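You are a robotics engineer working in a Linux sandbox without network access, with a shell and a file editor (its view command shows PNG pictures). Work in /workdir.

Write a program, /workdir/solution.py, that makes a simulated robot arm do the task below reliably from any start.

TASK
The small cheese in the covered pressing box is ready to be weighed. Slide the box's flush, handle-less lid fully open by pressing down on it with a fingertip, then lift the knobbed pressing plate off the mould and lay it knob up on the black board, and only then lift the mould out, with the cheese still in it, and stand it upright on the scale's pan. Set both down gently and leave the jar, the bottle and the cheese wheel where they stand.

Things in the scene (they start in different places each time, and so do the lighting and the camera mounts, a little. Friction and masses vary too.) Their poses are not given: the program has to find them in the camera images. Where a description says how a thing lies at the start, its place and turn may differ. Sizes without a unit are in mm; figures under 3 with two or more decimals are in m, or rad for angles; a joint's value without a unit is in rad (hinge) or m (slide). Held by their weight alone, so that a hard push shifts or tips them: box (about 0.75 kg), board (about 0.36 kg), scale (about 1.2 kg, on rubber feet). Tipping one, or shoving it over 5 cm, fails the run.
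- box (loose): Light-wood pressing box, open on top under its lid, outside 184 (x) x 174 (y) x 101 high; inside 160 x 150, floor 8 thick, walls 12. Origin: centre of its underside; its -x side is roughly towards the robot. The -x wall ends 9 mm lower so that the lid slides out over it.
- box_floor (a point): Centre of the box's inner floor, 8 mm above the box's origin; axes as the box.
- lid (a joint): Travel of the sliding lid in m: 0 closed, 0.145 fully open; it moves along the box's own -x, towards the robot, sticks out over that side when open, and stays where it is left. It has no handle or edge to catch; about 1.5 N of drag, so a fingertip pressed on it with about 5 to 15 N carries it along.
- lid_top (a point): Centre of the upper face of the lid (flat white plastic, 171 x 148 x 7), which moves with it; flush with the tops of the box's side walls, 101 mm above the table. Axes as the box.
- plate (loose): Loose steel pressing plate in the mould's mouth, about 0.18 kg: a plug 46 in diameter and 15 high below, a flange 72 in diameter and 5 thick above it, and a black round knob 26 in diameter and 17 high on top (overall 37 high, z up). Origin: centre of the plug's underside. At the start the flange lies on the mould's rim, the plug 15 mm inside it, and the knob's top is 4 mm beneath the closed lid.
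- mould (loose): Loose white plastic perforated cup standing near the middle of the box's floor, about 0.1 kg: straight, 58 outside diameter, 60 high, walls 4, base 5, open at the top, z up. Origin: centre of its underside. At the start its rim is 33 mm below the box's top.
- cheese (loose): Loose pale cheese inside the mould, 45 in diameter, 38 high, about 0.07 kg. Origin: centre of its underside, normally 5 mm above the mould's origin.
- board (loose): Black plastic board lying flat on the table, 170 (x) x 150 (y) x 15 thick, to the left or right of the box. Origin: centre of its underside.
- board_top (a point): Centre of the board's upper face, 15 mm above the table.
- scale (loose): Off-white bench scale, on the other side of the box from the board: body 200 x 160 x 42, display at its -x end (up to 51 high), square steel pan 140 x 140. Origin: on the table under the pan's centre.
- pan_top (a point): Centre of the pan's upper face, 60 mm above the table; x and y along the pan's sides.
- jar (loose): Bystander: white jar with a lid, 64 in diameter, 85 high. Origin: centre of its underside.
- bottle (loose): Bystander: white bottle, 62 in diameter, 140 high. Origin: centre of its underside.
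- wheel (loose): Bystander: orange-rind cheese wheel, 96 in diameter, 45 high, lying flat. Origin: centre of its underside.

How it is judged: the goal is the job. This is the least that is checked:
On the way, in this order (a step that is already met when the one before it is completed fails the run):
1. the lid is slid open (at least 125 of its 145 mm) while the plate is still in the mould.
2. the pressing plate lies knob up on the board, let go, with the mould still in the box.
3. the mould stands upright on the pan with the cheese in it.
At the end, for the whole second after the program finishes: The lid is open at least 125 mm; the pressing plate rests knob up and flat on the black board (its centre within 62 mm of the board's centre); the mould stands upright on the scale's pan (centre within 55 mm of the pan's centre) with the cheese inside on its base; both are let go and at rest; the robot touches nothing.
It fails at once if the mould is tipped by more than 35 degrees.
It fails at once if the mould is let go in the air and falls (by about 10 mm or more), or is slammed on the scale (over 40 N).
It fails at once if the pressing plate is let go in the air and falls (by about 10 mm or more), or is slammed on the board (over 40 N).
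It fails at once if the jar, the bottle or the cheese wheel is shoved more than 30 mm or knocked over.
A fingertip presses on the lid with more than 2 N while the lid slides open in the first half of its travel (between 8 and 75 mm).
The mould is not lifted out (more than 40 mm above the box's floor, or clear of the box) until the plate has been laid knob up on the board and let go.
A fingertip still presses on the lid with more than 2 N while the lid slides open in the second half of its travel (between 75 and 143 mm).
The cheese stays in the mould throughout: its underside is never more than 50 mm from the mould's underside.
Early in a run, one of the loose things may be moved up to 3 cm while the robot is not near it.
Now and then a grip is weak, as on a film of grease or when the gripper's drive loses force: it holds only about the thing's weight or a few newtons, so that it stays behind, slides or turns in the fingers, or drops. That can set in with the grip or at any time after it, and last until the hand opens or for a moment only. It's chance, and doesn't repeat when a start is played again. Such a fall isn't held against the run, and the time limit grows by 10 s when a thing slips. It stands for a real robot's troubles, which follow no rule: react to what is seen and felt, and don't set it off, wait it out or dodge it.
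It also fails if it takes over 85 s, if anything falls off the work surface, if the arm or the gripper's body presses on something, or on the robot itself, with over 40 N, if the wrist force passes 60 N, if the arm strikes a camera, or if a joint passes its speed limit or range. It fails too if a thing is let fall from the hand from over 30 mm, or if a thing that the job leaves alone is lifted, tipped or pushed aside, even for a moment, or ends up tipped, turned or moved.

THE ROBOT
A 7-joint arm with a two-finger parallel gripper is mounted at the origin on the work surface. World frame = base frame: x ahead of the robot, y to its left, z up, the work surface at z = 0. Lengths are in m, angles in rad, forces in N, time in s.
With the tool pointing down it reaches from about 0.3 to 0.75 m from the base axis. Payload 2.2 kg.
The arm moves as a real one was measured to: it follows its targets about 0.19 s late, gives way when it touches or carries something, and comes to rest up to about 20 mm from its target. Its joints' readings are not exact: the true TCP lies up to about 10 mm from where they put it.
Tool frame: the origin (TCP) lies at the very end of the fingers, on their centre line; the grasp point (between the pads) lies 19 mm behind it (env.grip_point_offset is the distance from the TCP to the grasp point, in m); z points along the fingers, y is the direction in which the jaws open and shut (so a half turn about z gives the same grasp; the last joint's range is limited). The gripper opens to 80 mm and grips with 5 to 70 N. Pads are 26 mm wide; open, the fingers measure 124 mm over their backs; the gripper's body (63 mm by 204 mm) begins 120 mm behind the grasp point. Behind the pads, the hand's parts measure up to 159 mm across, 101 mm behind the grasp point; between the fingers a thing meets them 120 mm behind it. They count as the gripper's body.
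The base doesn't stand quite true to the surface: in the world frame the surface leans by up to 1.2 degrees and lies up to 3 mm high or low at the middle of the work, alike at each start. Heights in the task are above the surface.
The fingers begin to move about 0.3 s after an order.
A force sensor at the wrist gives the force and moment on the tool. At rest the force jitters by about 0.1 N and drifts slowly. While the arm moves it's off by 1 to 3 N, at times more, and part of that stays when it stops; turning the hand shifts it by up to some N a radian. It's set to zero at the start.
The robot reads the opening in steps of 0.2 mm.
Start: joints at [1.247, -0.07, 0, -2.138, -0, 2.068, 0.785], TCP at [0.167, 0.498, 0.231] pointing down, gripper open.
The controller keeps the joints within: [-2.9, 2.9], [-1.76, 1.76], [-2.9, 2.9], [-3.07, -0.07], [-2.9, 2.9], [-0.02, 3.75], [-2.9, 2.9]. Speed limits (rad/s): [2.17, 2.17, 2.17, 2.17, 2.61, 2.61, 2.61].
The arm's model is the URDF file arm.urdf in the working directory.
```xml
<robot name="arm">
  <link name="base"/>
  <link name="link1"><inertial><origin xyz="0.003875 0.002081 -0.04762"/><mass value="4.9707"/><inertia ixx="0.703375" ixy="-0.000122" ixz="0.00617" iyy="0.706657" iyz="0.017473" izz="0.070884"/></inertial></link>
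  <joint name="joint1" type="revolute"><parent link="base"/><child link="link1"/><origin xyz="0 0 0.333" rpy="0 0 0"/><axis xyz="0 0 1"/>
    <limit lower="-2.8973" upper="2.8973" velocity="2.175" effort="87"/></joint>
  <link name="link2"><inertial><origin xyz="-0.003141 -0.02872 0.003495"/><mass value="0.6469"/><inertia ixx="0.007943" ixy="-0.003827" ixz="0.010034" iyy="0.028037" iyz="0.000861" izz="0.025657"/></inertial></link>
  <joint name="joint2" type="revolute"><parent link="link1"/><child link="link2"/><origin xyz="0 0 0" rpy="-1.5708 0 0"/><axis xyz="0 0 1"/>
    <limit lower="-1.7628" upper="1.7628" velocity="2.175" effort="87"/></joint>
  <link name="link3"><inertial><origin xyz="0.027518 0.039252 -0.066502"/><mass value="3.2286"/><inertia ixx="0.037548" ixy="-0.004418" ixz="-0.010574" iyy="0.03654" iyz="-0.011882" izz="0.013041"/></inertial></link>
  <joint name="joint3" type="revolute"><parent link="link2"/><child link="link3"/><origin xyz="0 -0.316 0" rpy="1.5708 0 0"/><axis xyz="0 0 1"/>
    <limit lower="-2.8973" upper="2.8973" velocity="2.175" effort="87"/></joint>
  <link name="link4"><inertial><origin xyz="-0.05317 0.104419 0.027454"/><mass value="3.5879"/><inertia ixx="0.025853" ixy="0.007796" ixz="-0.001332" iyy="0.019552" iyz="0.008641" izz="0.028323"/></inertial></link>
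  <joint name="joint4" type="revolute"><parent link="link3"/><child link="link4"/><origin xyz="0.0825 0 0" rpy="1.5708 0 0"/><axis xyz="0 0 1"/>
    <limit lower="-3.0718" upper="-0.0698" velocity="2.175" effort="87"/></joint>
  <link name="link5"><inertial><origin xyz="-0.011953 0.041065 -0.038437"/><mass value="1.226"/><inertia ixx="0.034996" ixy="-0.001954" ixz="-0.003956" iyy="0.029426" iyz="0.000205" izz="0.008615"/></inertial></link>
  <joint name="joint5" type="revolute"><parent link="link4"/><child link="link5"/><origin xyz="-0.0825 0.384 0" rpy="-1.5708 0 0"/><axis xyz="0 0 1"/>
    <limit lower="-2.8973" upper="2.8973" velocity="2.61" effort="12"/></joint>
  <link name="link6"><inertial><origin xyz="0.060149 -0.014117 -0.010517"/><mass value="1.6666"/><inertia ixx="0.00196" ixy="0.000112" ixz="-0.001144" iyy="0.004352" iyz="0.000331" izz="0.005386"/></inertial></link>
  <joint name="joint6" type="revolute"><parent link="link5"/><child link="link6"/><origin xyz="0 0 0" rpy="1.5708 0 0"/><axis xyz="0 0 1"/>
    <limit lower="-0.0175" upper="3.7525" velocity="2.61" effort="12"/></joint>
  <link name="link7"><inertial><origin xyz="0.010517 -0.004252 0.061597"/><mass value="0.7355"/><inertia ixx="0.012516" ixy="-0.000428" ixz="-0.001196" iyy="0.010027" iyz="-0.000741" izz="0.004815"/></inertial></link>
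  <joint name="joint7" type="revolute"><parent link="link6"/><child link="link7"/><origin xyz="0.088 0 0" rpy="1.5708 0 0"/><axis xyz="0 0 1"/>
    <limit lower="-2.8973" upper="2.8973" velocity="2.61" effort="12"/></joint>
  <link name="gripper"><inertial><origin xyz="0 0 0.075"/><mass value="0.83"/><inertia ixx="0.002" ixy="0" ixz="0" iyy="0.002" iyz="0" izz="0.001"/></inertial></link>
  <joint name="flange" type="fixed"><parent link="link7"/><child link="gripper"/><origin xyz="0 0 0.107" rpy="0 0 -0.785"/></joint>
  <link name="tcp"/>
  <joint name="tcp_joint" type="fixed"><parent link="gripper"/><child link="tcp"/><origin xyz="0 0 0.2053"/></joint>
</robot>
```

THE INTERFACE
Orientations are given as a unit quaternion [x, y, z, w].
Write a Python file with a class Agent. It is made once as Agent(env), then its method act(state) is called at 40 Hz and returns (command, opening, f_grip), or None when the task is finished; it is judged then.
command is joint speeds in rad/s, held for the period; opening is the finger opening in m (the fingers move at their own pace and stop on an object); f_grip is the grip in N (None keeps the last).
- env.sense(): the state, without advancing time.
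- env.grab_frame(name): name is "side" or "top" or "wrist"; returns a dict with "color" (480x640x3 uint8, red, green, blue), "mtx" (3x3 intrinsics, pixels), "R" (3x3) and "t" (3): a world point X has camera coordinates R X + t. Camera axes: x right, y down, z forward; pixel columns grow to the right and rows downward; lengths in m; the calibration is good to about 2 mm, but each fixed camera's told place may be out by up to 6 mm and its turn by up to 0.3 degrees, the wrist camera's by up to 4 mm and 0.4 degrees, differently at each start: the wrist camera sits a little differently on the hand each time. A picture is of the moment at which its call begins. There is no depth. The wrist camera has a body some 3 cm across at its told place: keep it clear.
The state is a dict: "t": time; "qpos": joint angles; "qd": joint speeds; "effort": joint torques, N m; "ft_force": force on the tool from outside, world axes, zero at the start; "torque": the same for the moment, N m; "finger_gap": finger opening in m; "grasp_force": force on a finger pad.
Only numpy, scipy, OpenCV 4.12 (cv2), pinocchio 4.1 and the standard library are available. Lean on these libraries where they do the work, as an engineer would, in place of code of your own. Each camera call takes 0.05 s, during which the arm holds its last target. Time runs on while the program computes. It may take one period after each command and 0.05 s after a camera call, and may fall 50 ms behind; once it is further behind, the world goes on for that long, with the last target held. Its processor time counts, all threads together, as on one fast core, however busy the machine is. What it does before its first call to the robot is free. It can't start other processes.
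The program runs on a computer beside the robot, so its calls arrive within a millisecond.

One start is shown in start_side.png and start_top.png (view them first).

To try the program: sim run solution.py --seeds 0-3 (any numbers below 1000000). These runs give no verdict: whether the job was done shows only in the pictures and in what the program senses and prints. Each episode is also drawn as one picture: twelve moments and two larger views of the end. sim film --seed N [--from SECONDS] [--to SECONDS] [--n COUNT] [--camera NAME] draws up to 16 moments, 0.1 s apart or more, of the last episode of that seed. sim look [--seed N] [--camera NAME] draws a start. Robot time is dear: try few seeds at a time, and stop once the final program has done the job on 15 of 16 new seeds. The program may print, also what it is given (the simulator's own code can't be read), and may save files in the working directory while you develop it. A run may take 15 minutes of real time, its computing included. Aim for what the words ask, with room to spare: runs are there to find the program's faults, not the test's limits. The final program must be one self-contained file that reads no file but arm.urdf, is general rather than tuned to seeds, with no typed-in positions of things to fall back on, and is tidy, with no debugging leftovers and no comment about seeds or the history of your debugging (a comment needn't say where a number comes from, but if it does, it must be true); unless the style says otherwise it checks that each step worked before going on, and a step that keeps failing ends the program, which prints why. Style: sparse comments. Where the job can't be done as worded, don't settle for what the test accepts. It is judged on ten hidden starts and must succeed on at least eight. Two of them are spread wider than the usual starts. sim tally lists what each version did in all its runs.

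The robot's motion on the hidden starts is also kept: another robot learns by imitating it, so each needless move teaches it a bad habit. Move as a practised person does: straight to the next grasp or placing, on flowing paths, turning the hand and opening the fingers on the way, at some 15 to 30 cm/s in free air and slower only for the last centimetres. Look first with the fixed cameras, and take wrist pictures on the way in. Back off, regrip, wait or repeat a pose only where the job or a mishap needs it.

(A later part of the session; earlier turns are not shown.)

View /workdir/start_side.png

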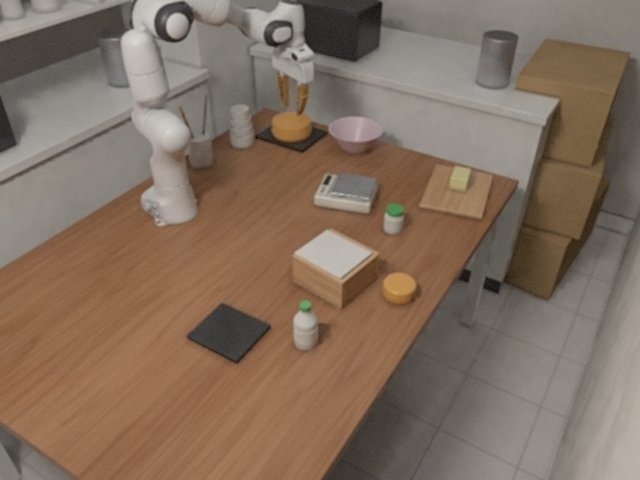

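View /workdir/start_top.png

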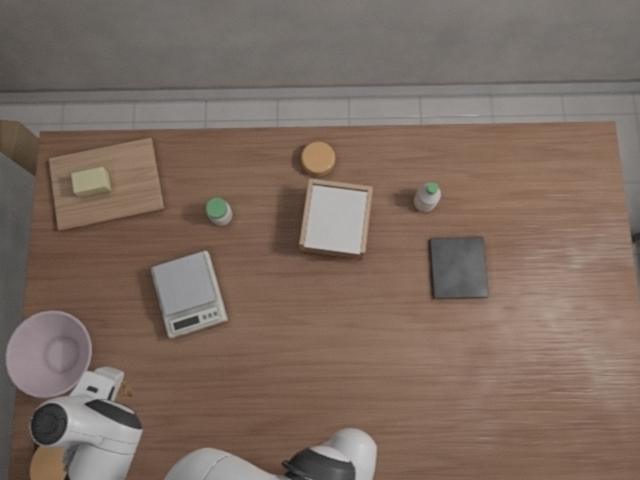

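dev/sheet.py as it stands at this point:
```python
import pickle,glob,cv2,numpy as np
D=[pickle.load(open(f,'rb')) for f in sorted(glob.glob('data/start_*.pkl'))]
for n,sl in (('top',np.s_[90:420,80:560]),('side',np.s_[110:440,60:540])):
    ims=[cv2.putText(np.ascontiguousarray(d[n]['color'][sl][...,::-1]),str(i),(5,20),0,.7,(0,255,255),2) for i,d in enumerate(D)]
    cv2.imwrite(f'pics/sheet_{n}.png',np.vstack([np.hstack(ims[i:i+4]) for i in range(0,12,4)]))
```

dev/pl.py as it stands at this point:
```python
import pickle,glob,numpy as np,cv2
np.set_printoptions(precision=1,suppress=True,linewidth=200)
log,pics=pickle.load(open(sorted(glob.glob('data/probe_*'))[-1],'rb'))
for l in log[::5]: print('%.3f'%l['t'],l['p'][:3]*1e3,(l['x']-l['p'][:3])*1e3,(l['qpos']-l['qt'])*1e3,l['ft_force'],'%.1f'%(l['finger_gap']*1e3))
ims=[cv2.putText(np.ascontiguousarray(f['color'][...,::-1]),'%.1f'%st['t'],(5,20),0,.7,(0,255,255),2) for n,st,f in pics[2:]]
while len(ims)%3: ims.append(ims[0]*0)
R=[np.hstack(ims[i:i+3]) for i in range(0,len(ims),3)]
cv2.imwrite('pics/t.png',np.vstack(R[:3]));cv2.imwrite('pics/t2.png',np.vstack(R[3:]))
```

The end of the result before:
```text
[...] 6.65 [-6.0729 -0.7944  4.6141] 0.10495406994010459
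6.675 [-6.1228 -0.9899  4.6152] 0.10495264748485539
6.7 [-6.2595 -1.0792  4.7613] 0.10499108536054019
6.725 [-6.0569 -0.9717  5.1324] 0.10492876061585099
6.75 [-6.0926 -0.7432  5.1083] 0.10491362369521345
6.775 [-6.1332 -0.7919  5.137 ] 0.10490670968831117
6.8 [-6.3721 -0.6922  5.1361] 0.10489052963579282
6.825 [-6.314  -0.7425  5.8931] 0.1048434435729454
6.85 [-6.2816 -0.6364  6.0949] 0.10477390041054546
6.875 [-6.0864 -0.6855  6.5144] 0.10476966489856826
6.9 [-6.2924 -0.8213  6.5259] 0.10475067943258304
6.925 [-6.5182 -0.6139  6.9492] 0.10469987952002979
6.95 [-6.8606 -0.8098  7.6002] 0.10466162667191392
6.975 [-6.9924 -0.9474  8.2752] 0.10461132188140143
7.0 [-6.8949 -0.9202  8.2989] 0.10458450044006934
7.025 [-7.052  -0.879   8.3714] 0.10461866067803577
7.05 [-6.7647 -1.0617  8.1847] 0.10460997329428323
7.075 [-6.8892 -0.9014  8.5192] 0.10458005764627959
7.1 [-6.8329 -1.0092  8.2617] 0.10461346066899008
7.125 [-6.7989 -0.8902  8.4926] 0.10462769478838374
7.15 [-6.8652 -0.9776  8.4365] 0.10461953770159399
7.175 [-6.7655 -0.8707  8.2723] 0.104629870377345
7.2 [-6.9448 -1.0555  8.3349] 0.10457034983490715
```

```bash
cd /workdir; cat > solution.py <<'E'
"""Slide the pressing box open, lay the plate on the board and stand the mould on the scale."""
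from collections import deque
from dataclasses import dataclass, replace

import cv2
import numpy as np
import pinocchio as pin

cv2.setNumThreads(1)

DT = 0.025
TRIES = 4
UP = np.array([0.0, 0.0, 1.0, 0.0])

BOX_TOP = 0.101
BOX_FLOOR = 0.008
BOX_HALF = np.array([0.092, 0.087])
BOX_INNER_HALF = np.array([0.080, 0.075])
LID_CENTRE = -0.0065
LID_TRAVEL = 0.145
LID_OPEN_ENOUGH = 0.137
PRESS_POINT = 0.052
PRESS_FORCE = 8.0
JAR_TOP = 0.085
BOTTLE_TOP = 0.140
BYSTANDER_RADIUS = 0.032
PAD_HALF_WIDTH = 0.013
# Finger thickness against distance from the tip.
FINGER_PROFILE = np.array([[0.0, 0.02, 0.04, 0.07, 0.10], [0.0015, 0.011, 0.018, 0.023, 0.026]])

SPEED = 0.28
LIFT_SPEED = 0.20
CREEP_SPEED = 0.035
RAMP = 0.4
CREEP_HEIGHT = 0.012
HEADROOM = 0.025


class Failure(Exception):
    pass


@dataclass(frozen=True)
class Slab:
    name: str
    half: tuple      # half sizes of the outline
    centre: float    # x of the outline's centre in the thing's frame
    low: float       # heights between which the outline's sides are seen
    high: float
    top: float


@dataclass(frozen=True)
class Round:
    name: str
    rings: tuple     # visible circles: (radius, height above the underside)
    radius: float
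    height: float
    width: float     # diameter where it is gripped
    hang: float      # underside below the fingertips when held
    opening: float
    grip: float
    weight: float


LID = Slab("lid", (0.0855, 0.074), 0.0, BOX_TOP, BOX_TOP, BOX_TOP)
BOARD = Slab("board", (0.085, 0.075), 0.0, 0.0, 0.015, 0.015)
SCALE = Slab("scale", (0.100, 0.080), -0.022, 0.008, 0.042, 0.060)
PLATE = Round("plate", ((0.036, 0.020), (0.013, 0.037)), 0.036, 0.037, 0.026, 0.022, 0.046, 35.0, 1.8)
MOULD = Round("mould", ((0.029, 0.060), (0.025, 0.060)), 0.029, 0.060, 0.058, 0.022, 0.076, 30.0, 1.7)


def rot(angle):
    c, s = np.cos(angle), np.sin(angle)
    return np.array([[c, -s], [s, c]])


def to_world(pose, xy):
    return pose[:2] + np.asarray(xy) @ rot(pose[2]).T


def to_local(pose, xy):
    return (np.asarray(xy) - pose[:2]) @ rot(pose[2])


def shifted(pose, dx):
    return np.r_[to_world(pose, [dx, 0.0]), pose[2]]


def rectangle_distance(pose, half, xy):
    d = np.abs(to_local(pose, xy)) - half
    return np.linalg.norm(np.maximum(d, 0), axis=-1) + np.minimum(d.max(axis=-1), 0)


def grid(*axes):
    return np.stack(np.meshgrid(*axes, indexing="ij"), -1).reshape(-1, len(axes))


def steps(reach, step):
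    n = int(round(reach / step))
    return np.arange(-n, n + 1) * step


def warmth(rgb):
    """About 0.25 on wood and 0 on white, black or steel, in any light."""
    return (rgb[..., 0] - rgb[..., 2]) / (rgb[..., 0] + rgb[..., 2] + 10.0)


class View:
    """A calibrated picture, and the fits that are made in it."""

    def __init__(self, frame, shift=0.0):
        self.image = frame["color"]
        self.mtx, self.R = np.asarray(frame["mtx"]), np.asarray(frame["R"])
        self.t = np.asarray(frame["t"]) + shift
        self.eye = -self.R.T @ self.t
        self.visible = np.zeros(self.image.shape[:2], np.uint8)
        self.visible[2:-2, 2:-2] = 1

    def project(self, points):
        p = points @ (self.mtx @ self.R).T + self.mtx @ self.t
        return (p[..., :2] / np.maximum(p[..., 2:], 1e-3)).astype(np.float32)

    def on_plane(self, pixel, z):
        ray = self.R.T @ np.linalg.solve(self.mtx, np.r_[pixel, 1.0])
        return (self.eye + ray * (z - self.eye[2]) / ray[2])[:2]

    def hide(self, points):
        hull = cv2.convexHull(self.project(points).astype(np.int32))
        cv2.fillConvexPoly(self.visible, hull, 0)
        cv2.polylines(self.visible, [hull], True, 0, 12)

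    def sample(self, pixels):
        return (cv2.remap(self.image, pixels, None, cv2.INTER_LINEAR).astype(np.float32),
                cv2.remap(self.visible, pixels, None, cv2.INTER_NEAREST))

    def plan_view(self, corner, size, z, res):
        """The picture resampled on a level plane: columns along x, rows along y."""
        plane = self.R @ np.array([[res, 0, corner[0]], [0, res, corner[1]], [0, 0, z]])
        plane[:, 2] += self.t
        args = self.mtx @ plane, tuple(int(s / res) + 1 for s in size)
        return (cv2.warpPerspective(self.image, *args, flags=cv2.WARP_INVERSE_MAP | cv2.INTER_LINEAR).astype(np.float32),
                cv2.warpPerspective(self.visible, *args, flags=cv2.WARP_INVERSE_MAP | cv2.INTER_NEAREST))

    def _search_slab(self, slab, pose, z0, reach, step, turns):
        offsets = steps(reach + 3 * step, step)
        normals = np.array([[1.0, 0], [-1, 0], [0, 1], [0, -1]])
        half = np.array(slab.half)
        along = np.linspace(-0.85, 0.85, 14)[None, :, None] * (normals[:, ::-1] * half)[:, None]
        local = ((normals * half)[:, None] + along)[:, :, None] + normals[:, None, None] * offsets[:, None]
        facing = normals @ to_local(pose, self.eye[:2]) > np.abs(normals) @ half
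        points = np.empty((len(turns),) + local.shape[:-1] + (3,))
        points[..., 2] = z0 + np.where(facing, slab.low, slab.high)[:, None, None]
        for i, turn in enumerate(turns):
            points[i, ..., :2] = to_world(pose + [0, 0, turn], local.reshape(-1, 2)).reshape(local.shape)
        rgb, seen = self.sample(self.project(points.reshape(-1, 3)).reshape(-1, len(offsets), 2))
        w = np.clip(warmth(rgb), 0.03, 0.2)
        kernel = np.float32([[-1, -1, -1, 0, 1, 1, 1]]) / (3 * 0.17)
        edge = cv2.filter2D(w, -1, kernel) * cv2.erode(seen, np.ones((1, 7), np.uint8))
        sides = np.maximum(edge, 0)[:, 3:-3].reshape(len(turns), 4, 14, -1).mean(2)
        pairs = sides[:, 0::2] + sides[:, 1::2, ::-1]
        best = pairs.max(2).sum(1).argmax()
        pose = pose + [0, 0, turns[best]]
        return np.r_[to_world(pose, offsets[3:-3][pairs[best].argmax(1)]), pose[2]], pairs[best].max(1) / 2

    def fit_slab(self, slab, guess, z0=0.0, reach=0.054, turn=0.2):
        """Pose (x, y, yaw) of a colourless rectangle on wood, and the edge support along x and y."""
        pose = shifted(guess, slab.centre)
        pose, _ = self._search_slab(slab, pose, z0, reach, 0.003, steps(turn, 0.05))
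        pose, support = self._search_slab(slab, pose, z0, 0.009, 0.0015, steps(0.06, 0.015))
        return shifted(pose, -slab.centre), support

    def circle_scorer(self, thing, guess, reach, res):
        """A function that rates places of the thing by how well the picture's edges follow its circles."""
        z = guess[2] + thing.rings[0][1]
        span = reach + thing.radius + 0.015
        corner = guess[:2] - span
        rgb, seen = self.plan_view(corner, (2 * span, 2 * span), z, res)
        channels = cv2.GaussianBlur(np.dstack([np.log(rgb.sum(2) + 40), 3 * warmth(rgb)]), (0, 0), 0.7)
        g = cv2.Sobel(channels, -1, 1, 0, scale=1 / 8) + 1j * cv2.Sobel(channels, -1, 0, 1, scale=1 / 8)
        g = g * g
        field = (g[..., 0] + g[..., 1]) / (np.abs(g[..., 0]) + np.abs(g[..., 1]) + 0.05 ** 2)
        seen = cv2.erode(seen, np.ones((5, 5), np.uint8))
        field = cv2.GaussianBlur(np.dstack([field.real * seen, field.imag * seen]).astype(np.float32), (0, 0), 0.7)
        angles = np.linspace(0, 2 * np.pi, 40, endpoint=False, dtype=np.float32)
        radial = np.c_[np.cos(2 * angles), np.sin(2 * angles)].ravel() / len(angles)

        def score(places):
            total = 0.0
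            for radius, height in thing.rings:
                k = ((self.eye[2] - z) / (self.eye[2] - places[:, 2] - height))[:, None]
                centre = ((self.eye[:2] + k * (places[:, :2] - self.eye[:2]) - corner) / res).astype(np.float32)
                r = (k * radius / res).astype(np.float32)
                values = cv2.remap(field, centre[:, :1] + r * np.cos(angles), centre[:, 1:] + r * np.sin(angles),
                                   cv2.INTER_LINEAR)
                total = total + values.reshape(len(places), -1) @ radial
            return total / len(thing.rings)

        return score

    def fit_round(self, thing, guess, reach, heights=None):
        """Centre of the underside of an upright round thing, and the fit's score."""
        if heights is not None:
            score = self.circle_scorer(thing, guess, reach, 0.002)
            xy = guess[:2] + grid(steps(reach, 0.003), steps(reach, 0.003))
            found = []
            for z in heights:
                rated = score(np.c_[xy, np.full(len(xy), z)])
                found.append(self.fit_round(thing, np.r_[xy[rated.argmax()], z], 0.006))
            return max(found, key=lambda f: f[1])
        score = self.circle_scorer(thing, guess, reach, 0.001)
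        places = guess + grid(steps(reach, 0.002), steps(reach, 0.002), [0.0])
        place = places[score(places).argmax()]
        ray = place + [0, 0, thing.rings[0][1]] - self.eye
        moves = grid(steps(0.002, 0.0005), steps(0.002, 0.0005), steps(0.009, 0.0015))
        places = place + moves + moves[:, 2:] * np.r_[ray[:2] / ray[2], 0]
        rated = score(places)
        return places[rated.argmax()], rated.max()

    def fit_fingertips(self, hand):
        """Camera-frame shift that puts the shut fingertips where they are seen against the lid."""
        back = np.linspace(0.001, 0.018, 12)
        side = np.interp(back, *FINGER_PROFILE)
        outline = np.array([[PAD_HALF_WIDTH, sign * y, -z] for sign in (-1, 1) for y, z in zip(side, back)])
        pixels = self.project(outline @ hand.rotation.T + hand.translation)
        moves = grid(steps(12, 0.5), steps(12, 0.5))
        at = (pixels + moves[:, None]).astype(np.float32)
        across = np.float32([0, 2])
        outer, inner = (np.log(self.sample(at + s * across)[0][..., 2] + 10) for s in (-1, 1))
        rated = np.clip(outer - inner, -0.2, 1.2).mean(1)
        if rated.max() < 0.3:
            return np.zeros(3)
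        depth = (self.R @ hand.translation + self.t)[2]
        return np.r_[moves[rated.argmax()] * depth / self.mtx[0, 0], 0.0]


def survey(view):
    """Poses of the lid, the board and the scale in a picture from above."""
    corner, res, z = np.array([0.15, -0.68]), 0.004, 0.05
    rgb, seen = view.plan_view(corner, (0.75, 1.36), z, res)
    w = warmth(rgb)
    plain = ((w < 0.45 * np.median(w)) & (seen > 0)).astype(np.uint8)
    depth = cv2.distanceTransform(np.pad(plain, 1), cv2.DIST_L2, 5)[1:-1, 1:-1] * res
    depth = cv2.GaussianBlur(depth, (0, 0), 2)
    found = []
    while depth.max() > 0.05:
        v, u = np.unravel_index(depth.argmax(), depth.shape)
        cv2.circle(depth, (int(u), int(v)), int(0.12 / res), 0, -1)
        pixel = view.project(np.r_[corner + res * np.array([u, v]), z])
        patch = np.s_[max(v - 22, 0):v + 23, max(u - 22, 0):u + 23]
        shade = np.percentile(rgb[patch][plain[patch] > 0][:, 1], 90) / np.median(rgb[..., 1])
        fits = {}
        for slab in (BOARD,) if shade < 1.15 else (LID, SCALE):
            guess = np.r_[view.on_plane(pixel, slab.high), 0.0]
            pose, support = view.fit_slab(slab, shifted(guess, -slab.centre), reach=0.033, turn=1.0)
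            fits[slab] = pose, support.mean()
        found.append(fits)

    def choices(slab):
        return [(i, *fits[slab]) for i, fits in enumerate(found) if slab in fits and fits[slab][1] > 0.3]

    layouts = [(lid[2] + board[2] + scale[2], lid[1], board[1], scale[1])
               for lid in choices(LID) for board in choices(BOARD) for scale in choices(SCALE)
               if lid[0] != scale[0] and (board[1][1] - lid[1][1]) * (scale[1][1] - lid[1][1]) < 0]
    return dict(zip((LID, BOARD, SCALE), max(layouts, key=lambda l: l[0])[1:])) if layouts else None


def find_bystanders(view):
    """Places and heights of the jar and the bottle, known by their green caps."""
    rgb = view.image.astype(np.int16)
    green = (rgb[..., 1] > 1.15 * np.maximum(rgb[..., 0], rgb[..., 2]) + 4).astype(np.uint8)
    _, _, stats, centres = cv2.connectedComponentsWithStats(green)
    found = []
    for area, centre in zip(stats[1:, cv2.CC_STAT_AREA], centres[1:]):
        radius = np.sqrt(area / np.pi) * view.eye[2] / view.mtx[0, 0]
        if 0.008 < radius < 0.05:
            top = JAR_TOP if radius > 0.026 else BOTTLE_TOP
            found.append((view.on_plane(centre, top), top))
    return found


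class Stroke:
    """A straight move with smooth speed ramps; overlapping strokes add up to a flowing path."""

    def __init__(self, start, delta, speed, ramp=RAMP):
        self.start, self.delta, self.ramp = start, np.asarray(delta, float), ramp
        self.span = max(np.linalg.norm(self.delta[:3]) / speed, abs(self.delta[3]) / 1.0, 0.4 * ramp)
        self.duration = self.span + ramp

    @property
    def end(self):
        return self.start + self.duration

    def progress(self, t):
        def run_up(s):
            u = np.clip(s / self.ramp, 0, 1)
            return self.ramp * u ** 3 * (1 - u / 2) + np.maximum(s - self.ramp, 0)

        return (run_up(t - self.start) - run_up(t - self.start - self.span)) / self.span


class Arm:
    """Follows a planned pose (x, y, z, yaw), tool down, allowing for the arm's lag, give and friction."""

    LEAD = 0.1
    TOOL_STIFFNESS = np.array([400.0] * 3 + [15.0] * 3)
    TOOL_DAMPING = np.array([37.0] * 3 + [2.0] * 3)
    JOINT_STIFFNESS = np.diag([42.0, 30, 50, 26, 35, 25, 10])
    JOINT_DAMPING = np.diag([5.0, 6, 5, 5, 3, 2, 1])
    FRICTION = np.array([0.8, 1.0, 0, 0.73, 0, 0.7, 0.34])
    GAIN = np.array([300.0] * 3 + [6.0] * 3)
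    INTEGRAL_GAIN = np.array([1500.0] * 3 + [20.0] * 3)
    INTEGRAL_LIMIT = np.array([8.0] * 3 + [1.0] * 3)
    USED = [0, 1, 3, 4, 5, 6]

    def __init__(self):
        self.model = pin.buildModelFromUrdf("arm.urdf")
        self.data = self.model.createData()
        self.tcp, self.flange = self.model.getFrameId("tcp"), self.model.getFrameId("gripper")
        self.target = None
        self.integral = np.zeros(6)
        self.push = 0.0       # upward force asked of the arm
        self.touching = False

    def update(self, state):
        self.t, self.q = state["t"], np.asarray(state["qpos"])
        self.hand = self.placement(self.q)
        self.pose = np.r_[self.hand.translation, np.arctan2(self.hand.rotation[1, 0], self.hand.rotation[0, 0])]
        if self.target is None:
            self.target, self.q_plan = self.q.copy(), self.q.copy()
            self.base, self.strokes = self.pose.copy(), []

    def placement(self, q):
        pin.framesForwardKinematics(self.model, self.data, q)
        return self.data.oMf[self.tcp].copy()

    def jacobian(self, q, frame):
        return pin.computeFrameJacobian(self.model, self.data, q, frame, pin.LOCAL_WORLD_ALIGNED)

    @staticmethod
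    def error(pose, hand):
        c, s = np.cos(pose[3]), np.sin(pose[3])
        down = np.array([[c, s, 0], [s, -c, 0], [0, 0, -1]])
        return np.r_[pose[:3] - hand.translation, pin.log3(down @ hand.rotation.T)]

    def planned(self, t):
        return self.base + sum(np.multiply.outer(s.progress(t), s.delta) for s in self.strokes) + np.zeros(np.shape(t) + (1,))

    @property
    def goal(self):
        return self.base + sum(s.delta for s in self.strokes)

    @property
    def soonest(self):
        return self.t + self.LEAD

    def add(self, delta, speed=SPEED, start=None, ramp=RAMP):
        self.strokes.append(Stroke(self.soonest if start is None else start, delta, speed, ramp))
        return self.strokes[-1]

    def hold(self, pose):
        self.base, self.strokes = np.array(pose), []

    def brake(self, ramp=0.25):
        """Replace the plan with the run-out of a stroke at the present speed."""
        here, ahead = self.planned(self.soonest + np.array([0, 1e-3]))
        stroke = Stroke(self.soonest - 1.0, (ahead - here) / 1e-3, SPEED, ramp)
        stroke.span, stroke.duration = 1.0, 1.0 + ramp
        self.base, self.strokes = here - stroke.progress(self.soonest) * stroke.delta, [stroke]
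        return stroke

    def command(self, extra_lead=0.0):
        for s in [s for s in self.strokes if s.end < self.t]:
            self.base = self.base + s.delta
            self.strokes.remove(s)
        t = self.soonest + extra_lead
        now, before, pose, after = self.planned(np.array([self.t, t - DT, t, t + DT]))
        q = self.q_plan
        for _ in range(2):
            jac = self.jacobian(q, self.tcp)
            used = jac[:, self.USED]
            inverse = np.zeros((7, 6))
            inverse[self.USED] = used.T @ np.linalg.inv(used @ used.T + 1e-4 * np.eye(6))
            q = q + inverse @ self.error(pose, self.placement(q))
        self.q_plan = q = np.clip(q, self.model.lowerPositionLimit + 0.1, self.model.upperPositionLimit - 0.1)
        qd = inverse[:, [0, 1, 2, 5]] @ (after - before) / (2 * DT)
        qdd = inverse[:, [0, 1, 2, 5]] @ (after - 2 * pose + before) / DT ** 2

        error = self.error(now, self.hand)
        if self.touching:
            error[2] = 0.0
        self.integral = np.clip(self.integral + DT * self.INTEGRAL_GAIN * error, -self.INTEGRAL_LIMIT, self.INTEGRAL_LIMIT)
        wrench = self.GAIN * error + self.integral
        wrench[2] += self.push

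        flange = self.jacobian(q, self.flange)
        stiffness = flange.T * self.TOOL_STIFFNESS @ flange + self.JOINT_STIFFNESS
        damping = flange.T * self.TOOL_DAMPING @ flange + self.JOINT_DAMPING
        torque = (pin.crba(self.model, self.data, q) @ qdd + damping @ qd
                  + self.FRICTION * np.tanh(qd / 0.015) + jac.T @ wrench)
        speed = (q + np.linalg.solve(stiffness, torque) - self.target) / DT
        speed /= max(1.0, np.max(np.abs(speed) / (0.85 * self.model.velocityLimit)))
        self.target = self.target + speed * DT
        return speed
E
cat > dev/ctl.py <<'E'
import sys; sys.path.insert(0,'/workdir')
from solution import *
from collections import deque
np.set_printoptions(precision=1,suppress=True,linewidth=200)
def run(gain,ki,fs=1.0,verbose=False):
    a=Arm(); a.GAIN=np.array([gain]*3+[gain/50]*3); a.INTEGRAL_GAIN=np.array([ki]*3+[ki/75]*3)
    m=a.model; d=m.createData(); q=np.array([1.247,-.065,0,-2.138,0,2.068,.785]); v=np.zeros(7); qt=q.copy(); h=.0025
    buf=deque([q.copy()]*29,29); fr=np.array([.8,1,.8,.73,.7,.7,.34])*fs; bias=np.array([0,.8,0,-.3,0,0,0]); t=0; lam=np.zeros(7); E=[]
    plan={0:[(0,[.45,-.4,0,-1.1],.28),(1.7,[0,0,-.11,0],.2)],130:[(0,[-.145,-.03,0,0],.16)],190:[(0,[0,0,.02,0],.2),(.15,[.09,.02,0,0],.28),(.55,[0,0,-.045,0],.2)],270:[(0,[0,0,.08,0],.2),(.4,[-.05,-.35,0,0],.28),(1.5,[0,0,-.1,0],.2)]}
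    for k in range(400):
        a.update(dict(t=t,qpos=q))
        for s,dl,sp in plan.get(k,[]): a.add(dl,sp,a.soonest+s)
        E.append(a.error(a.planned(t),a.hand)*1e3)
        if verbose and k%6==0: print('%.2f'%t,a.planned(t)[:3]*1e3,E[-1])
        u=a.command()
        for i in range(10):
            qt=qt+u*h; buf.append(qt)
            J=pin.computeFrameJacobian(m,d,q,a.flange,pin.LOCAL_WORLD_ALIGNED)
            K=J.T*a.TOOL_STIFFNESS@J+np.diag([40,30,50,25,35,25,10]); D=J.T*a.TOOL_DAMPING@J+np.diag([4,6,5,5,3,2,1])
            M=pin.crba(m,d,q)+np.eye(7)*.08; W=np.linalg.inv(M+h*D)
            v0=W@(M@v+h*(K@(buf[0]-q)+bias))
            for it in range(3):
                for j in range(7): lam[j]=np.clip(lam[j]-(v0[j]+h*W[j]@lam)/(h*W[j,j]),-fr[j],fr[j])
            v=v0+h*W@lam; q=q+h*v; t+=h
    E=np.array(E); n=np.linalg.norm(E[:,:3],axis=1); print(gain,ki,fs,'rms %.2f max %.2f'%(np.sqrt((n**2).mean()),n.max()),n[[112,185,245,368,399]],abs(E[:,3:]).max(0))
for g,k in ((0,1000),(300,1000),(300,2000),(600,1500),(600,3000),(900,2000)):
    for fs in (.7,1.3): run(g,k,fs)
E
python3 dev/ctl.py
cat > dev/vis0.py <<'E'
import sys; sys.path.insert(0,'/workdir')
from solution import *
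import pickle,glob,time
np.set_printoptions(precision=3,suppress=True,linewidth=200)
def rect(im,v,slab,pose,z,col=(0,255,255)):
    p=to_world(shifted(pose,slab.centre),np.array([[1,1],[1,-1],[-1,-1],[-1,1]])*slab.half)
    cv2.polylines(im,[(v.project(np.c_[p,[z]*4])*16).astype(np.int32)],True,col,1,cv2.LINE_AA,4)
if __name__=='__main__':
  for f in sorted(glob.glob('data/start_*.pkl')):
    v=View(pickle.load(open(f,'rb'))['top']); t=time.process_time(); s=survey(v); b=find_bystanders(v); t=time.process_time()-t
    print('%.3f'%t,s and [(p,v.fit_slab(k,p)[1]) for k,p in s.items()],[(x,h) for x,h in b])
  log,pics=pickle.load(open(sorted(glob.glob('data/probe_*'))[0],'rb'))
  s=survey(View(pics[0][2])); print(s.values()); a=Arm(); ims=[]
  for i,slab in ((3,SCALE),(4,LID),(5,LID),(13,BOARD),(14,BOARD),(17,SCALE)):
    n,st,f=pics[i]; v=View(f); a.update(st)
    if slab is LID: print('tips',v.fit_fingertips(a.hand)*1e3)
    t=time.process_time(); p,su=v.fit_slab(slab,s[slab]); print(slab.name,p,su,time.process_time()-t)
    im=f['color'][...,::-1].copy(); rect(im,v,slab,p,slab.high); rect(im,v,slab,p,slab.low,(255,0,0))
    if slab is SCALE: rect(im,v,Slab('',(.07,.07),0,0,0,0),p,.06,(0,0,255))
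    for sg in (1,-1):
        pts=np.array([[.013,sg*(st['finger_gap']/2+y),-z] for z,y in FINGER_PROFILE.T])@a.hand.rotation.T+a.hand.translation
        cv2.polylines(im,[v.project(pts).astype(np.int32)],False,(0,255,0))
    ims.append(im)
  cv2.imwrite('pics/t.png',np.vstack([np.hstack(ims[:3]),np.hstack(ims[3:])]))
  for i in (8,10,11,12,13,16):
    v=View(pics[i][2]); t=time.process_time(); print(pics[i][1]['t'],v.fit_round(PLATE,np.r_[s[LID][:2],.056],.04),time.process_time()-t)
  t=time.process_time(); print(v.fit_round(PLATE,np.r_[s[LID][:2]+.05,.05],.2,np.arange(0,.11,.012)),time.process_time()-t)
E
python3 dev/vis0.py
```

View /workdir/pics/t.png

```text
0 1000 0.7 rms 2.82 max 6.78 [3.4 0.6 1.6 2.5 1.5] [ 5.7  9.3 10.2]
0 1000 1.3 rms 2.59 max 5.11 [3.7 0.9 3.  3.3 2.4] [8.2 9.7 7.8]
300 1000 0.7 rms 1.98 max 4.23 [2.7 0.4 0.9 1.5 1.4] [5.4 8.8 8.6]
300 1000 1.3 rms 1.88 max 3.45 [2.7 0.7 2.2 1.9 1. ] [7.8 8.3 6.3]
300 2000 0.7 rms 1.74 max 4.06 [2.7 0.5 1.7 1.5 0.2] [ 5.4 11.   8.9]
300 2000 1.3 rms 1.81 max 3.95 [2.6 0.8 1.4 2.2 0.4] [ 7.6 11.6  9.1]
600 1500 0.7 rms 73.36 max 171.55 [  6.5  24.8  80.8  56.  167.4] [159.1 352.8  20.1]
600 1500 1.3 rms 2.34 max 5.73 [3.1 2.4 1.3 0.5 0.8] [ 7.6 14.7 11. ]
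600 3000 0.7 rms 111.60 max 208.12 [ 29.1  98.8 172.2 142.  162.5] [233.4 357.6  92.4]
600 3000 1.3 rms 84.74 max 231.26 [  4.3   6.8  90.7 178.  146. ] [250.8 374.2 104.7]
900 2000 0.7 rms 155.50 max 249.72 [107.8 143.9 194.8 162.3 198.3] [315.8 462.8  97.6]
900 2000 1.3 rms 147.92 max 248.35 [ 61.5 126.4 166.3 152.3 184.3] [273.9 465.2  97.5]
0.243 [(array([ 0.637, -0.124,  0.05 ]), array([0.497, 0.321], dtype=float32)), (array([ 0.564,  0.298, -0.35 ]), array([0.389, 0.442], dtype=float32)), (array([ 0.509, -0.363,  0.27 ]), array([0.553, 0.542], dtype=float32))] [(array([0.73 , 0.245]), 0.14), (array([ 0.691, -0.294]), 0.14)]
0.215 [(array([ 0.525, -0.008, -0.25 ]), array([0.497, 0.362], dtype=float32)), (array([ 0.503, -0.221, -0.115]), array([0.357, 0.415], dtype=float32)), (array([ 0.424,  0.225, -0.12 ]), array([0.63 , 0.567], dtype=float32))] [(array([0.726, 0.262]), 0.14), (array([ 0.702, -0.2  ]), 0.14)]
0.209 [(array([0.575, 0.105, 0.265]), array([0.406, 0.326], dtype=float32)), (array([ 0.557, -0.284,  0.185]), array([0.393, 0.355], dtype=float32)), (array([0.411, 0.406, 0.315]), array([0.596, 0.57 ], dtype=float32))] [(array([ 0.732, -0.296]), 0.14), (array([0.67, 0.27]), 0.085)]
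0.220 [(array([ 0.562,  0.079, -0.3  ]), array([0.394, 0.346], dtype=float32)), (array([ 0.403,  0.294, -0.335]), array([0.514, 0.444], dtype=float32)), (array([ 0.499, -0.425,  0.07 ]), array([0.648, 0.629], dtype=float32))] [(array([ 0.716, -0.249]), 0.14), (array([0.686, 0.293]), 0.14)]
0.221 [(array([ 0.598,  0.026, -0.135]), array([0.366, 0.313], dtype=float32)), (array([ 0.565, -0.344,  0.035]), array([0.355, 0.379], dtype=float32)), (array([0.382, 0.456, 0.115]), array([0.412, 0.414], dtype=float32))] [(array([ 0.725, -0.331]), 0.14), (array([0.698, 0.324]), 0.085)]
0.235 [(array([ 0.532,  0.112, -0.265]), array([0.499, 0.37 ], dtype=float32)), (array([0.635, 0.326, 0.135]), array([0.344, 0.358], dtype=float32)), (array([ 0.497, -0.274, -0.015]), array([0.566, 0.505], dtype=float32))] [(array([0.811, 0.372]), 0.14), (array([ 0.742, -0.262]), 0.14)]
0.215 [(array([ 0.657,  0.079, -0.08 ]), array([0.386, 0.324], dtype=float32)), (array([ 0.35 , -0.321,  0.085]), array([0.391, 0.295], dtype=float32)), (array([0.409, 0.424, 0.185]), array([0.583, 0.523], dtype=float32))] [(array([ 0.753, -0.308]), 0.14), (array([0.711, 0.244]), 0.14)]
0.231 [(array([ 0.639, -0.066, -0.165]), array([0.444, 0.351], dtype=float32)), (array([ 0.527,  0.44 , -0.185]), array([0.507, 0.392], dtype=float32)), (array([ 0.496, -0.438, -0.315]), array([0.558, 0.546], dtype=float32))] [(array([0.721, 0.316]), 0.14), (array([ 0.717, -0.312]), 0.14)]
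0.223 [(array([ 0.552, -0.021,  0.165]), array([0.339, 0.322], dtype=float32)), (array([ 0.474, -0.339,  0.285]), array([0.47 , 0.388], dtype=float32)), (array([ 0.445,  0.377, -0.35 ]), array([0.585, 0.554], dtype=float32))] [(array([ 0.707, -0.288]), 0.14), (array([0.693, 0.218]), 0.085)]
0.225 [(array([ 0.565, -0.093,  0.165]), array([0.483, 0.372], dtype=float32)), (array([ 0.543,  0.277, -0.165]), array([0.334, 0.435], dtype=float32)), (array([ 0.407, -0.385,  0.265]), array([0.576, 0.593], dtype=float32))] [(array([0.731, 0.277]), 0.085), (array([ 0.675, -0.266]), 0.14)]
0.231 [(array([ 0.598, -0.037, -0.215]), array([0.359, 0.368], dtype=float32)), (array([ 0.493, -0.313, -0.2  ]), array([0.34 , 0.341], dtype=float32)), (array([0.454, 0.385, 0.015]), array([0.533, 0.503], dtype=float32))] [(array([ 0.724, -0.255]), 0.14), (array([0.688, 0.243]), 0.14)]
0.232 [(array([ 0.638,  0.049, -0.285]), array([0.435, 0.345], dtype=float32)), (array([ 0.352, -0.425,  0.335]), array([0.468, 0.358], dtype=float32)), (array([ 0.48 ,  0.406, -0.1  ]), array([0.663, 0.596], dtype=float32))] [(array([ 0.688, -0.294]), 0.14), (array([0.66 , 0.312]), 0.085)]
dict_values([array([0.575, 0.105, 0.265]), array([ 0.557, -0.284,  0.185]), array([0.411, 0.406, 0.315])])
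scale [0.419 0.389 0.35 ] [0.673 0.69 ] 0.013792175999999934
tips [-2.468  3.016  0.   ]
lid [0.585 0.084 0.28 ] [0.466 0.398] 0.009628893999999555
tips [-3.29   3.016  0.   ]
lid [0.583 0.084 0.285] [0.39  0.329] 0.00958727500000034
board [ 0.549 -0.327  0.2  ] [0.538 0.526] 0.013974455999999691
board [ 0.546 -0.325  0.185] [0.629 0.778] 0.014491786999999867
scale [0.42  0.391 0.345] [0.637 0.624] 0.01462751700000009
9.575 (array([0.586, 0.092, 0.054]), np.float32(0.8244633)) 0.013862396000000388
10.775 (array([0.587, 0.09 , 0.054]), np.float32(0.82391495)) 0.01051023399999984
11.975 (array([0.586, 0.087, 0.053]), np.float32(0.5939623)) 0.010081145000000014
13.175 (array([0.587, 0.087, 0.054]), np.float32(0.7655715)) 0.00920608399999967
14.275 (array([0.578, 0.091, 0.047]), np.float32(0.57947356)) 0.010119565000000108
16.375 (array([0.58 , 0.092, 0.047]), np.float32(0.76229835)) 0.010189115000000193
(array([0.58 , 0.092, 0.048]), np.float32(0.76068807)) 1.831638249
```

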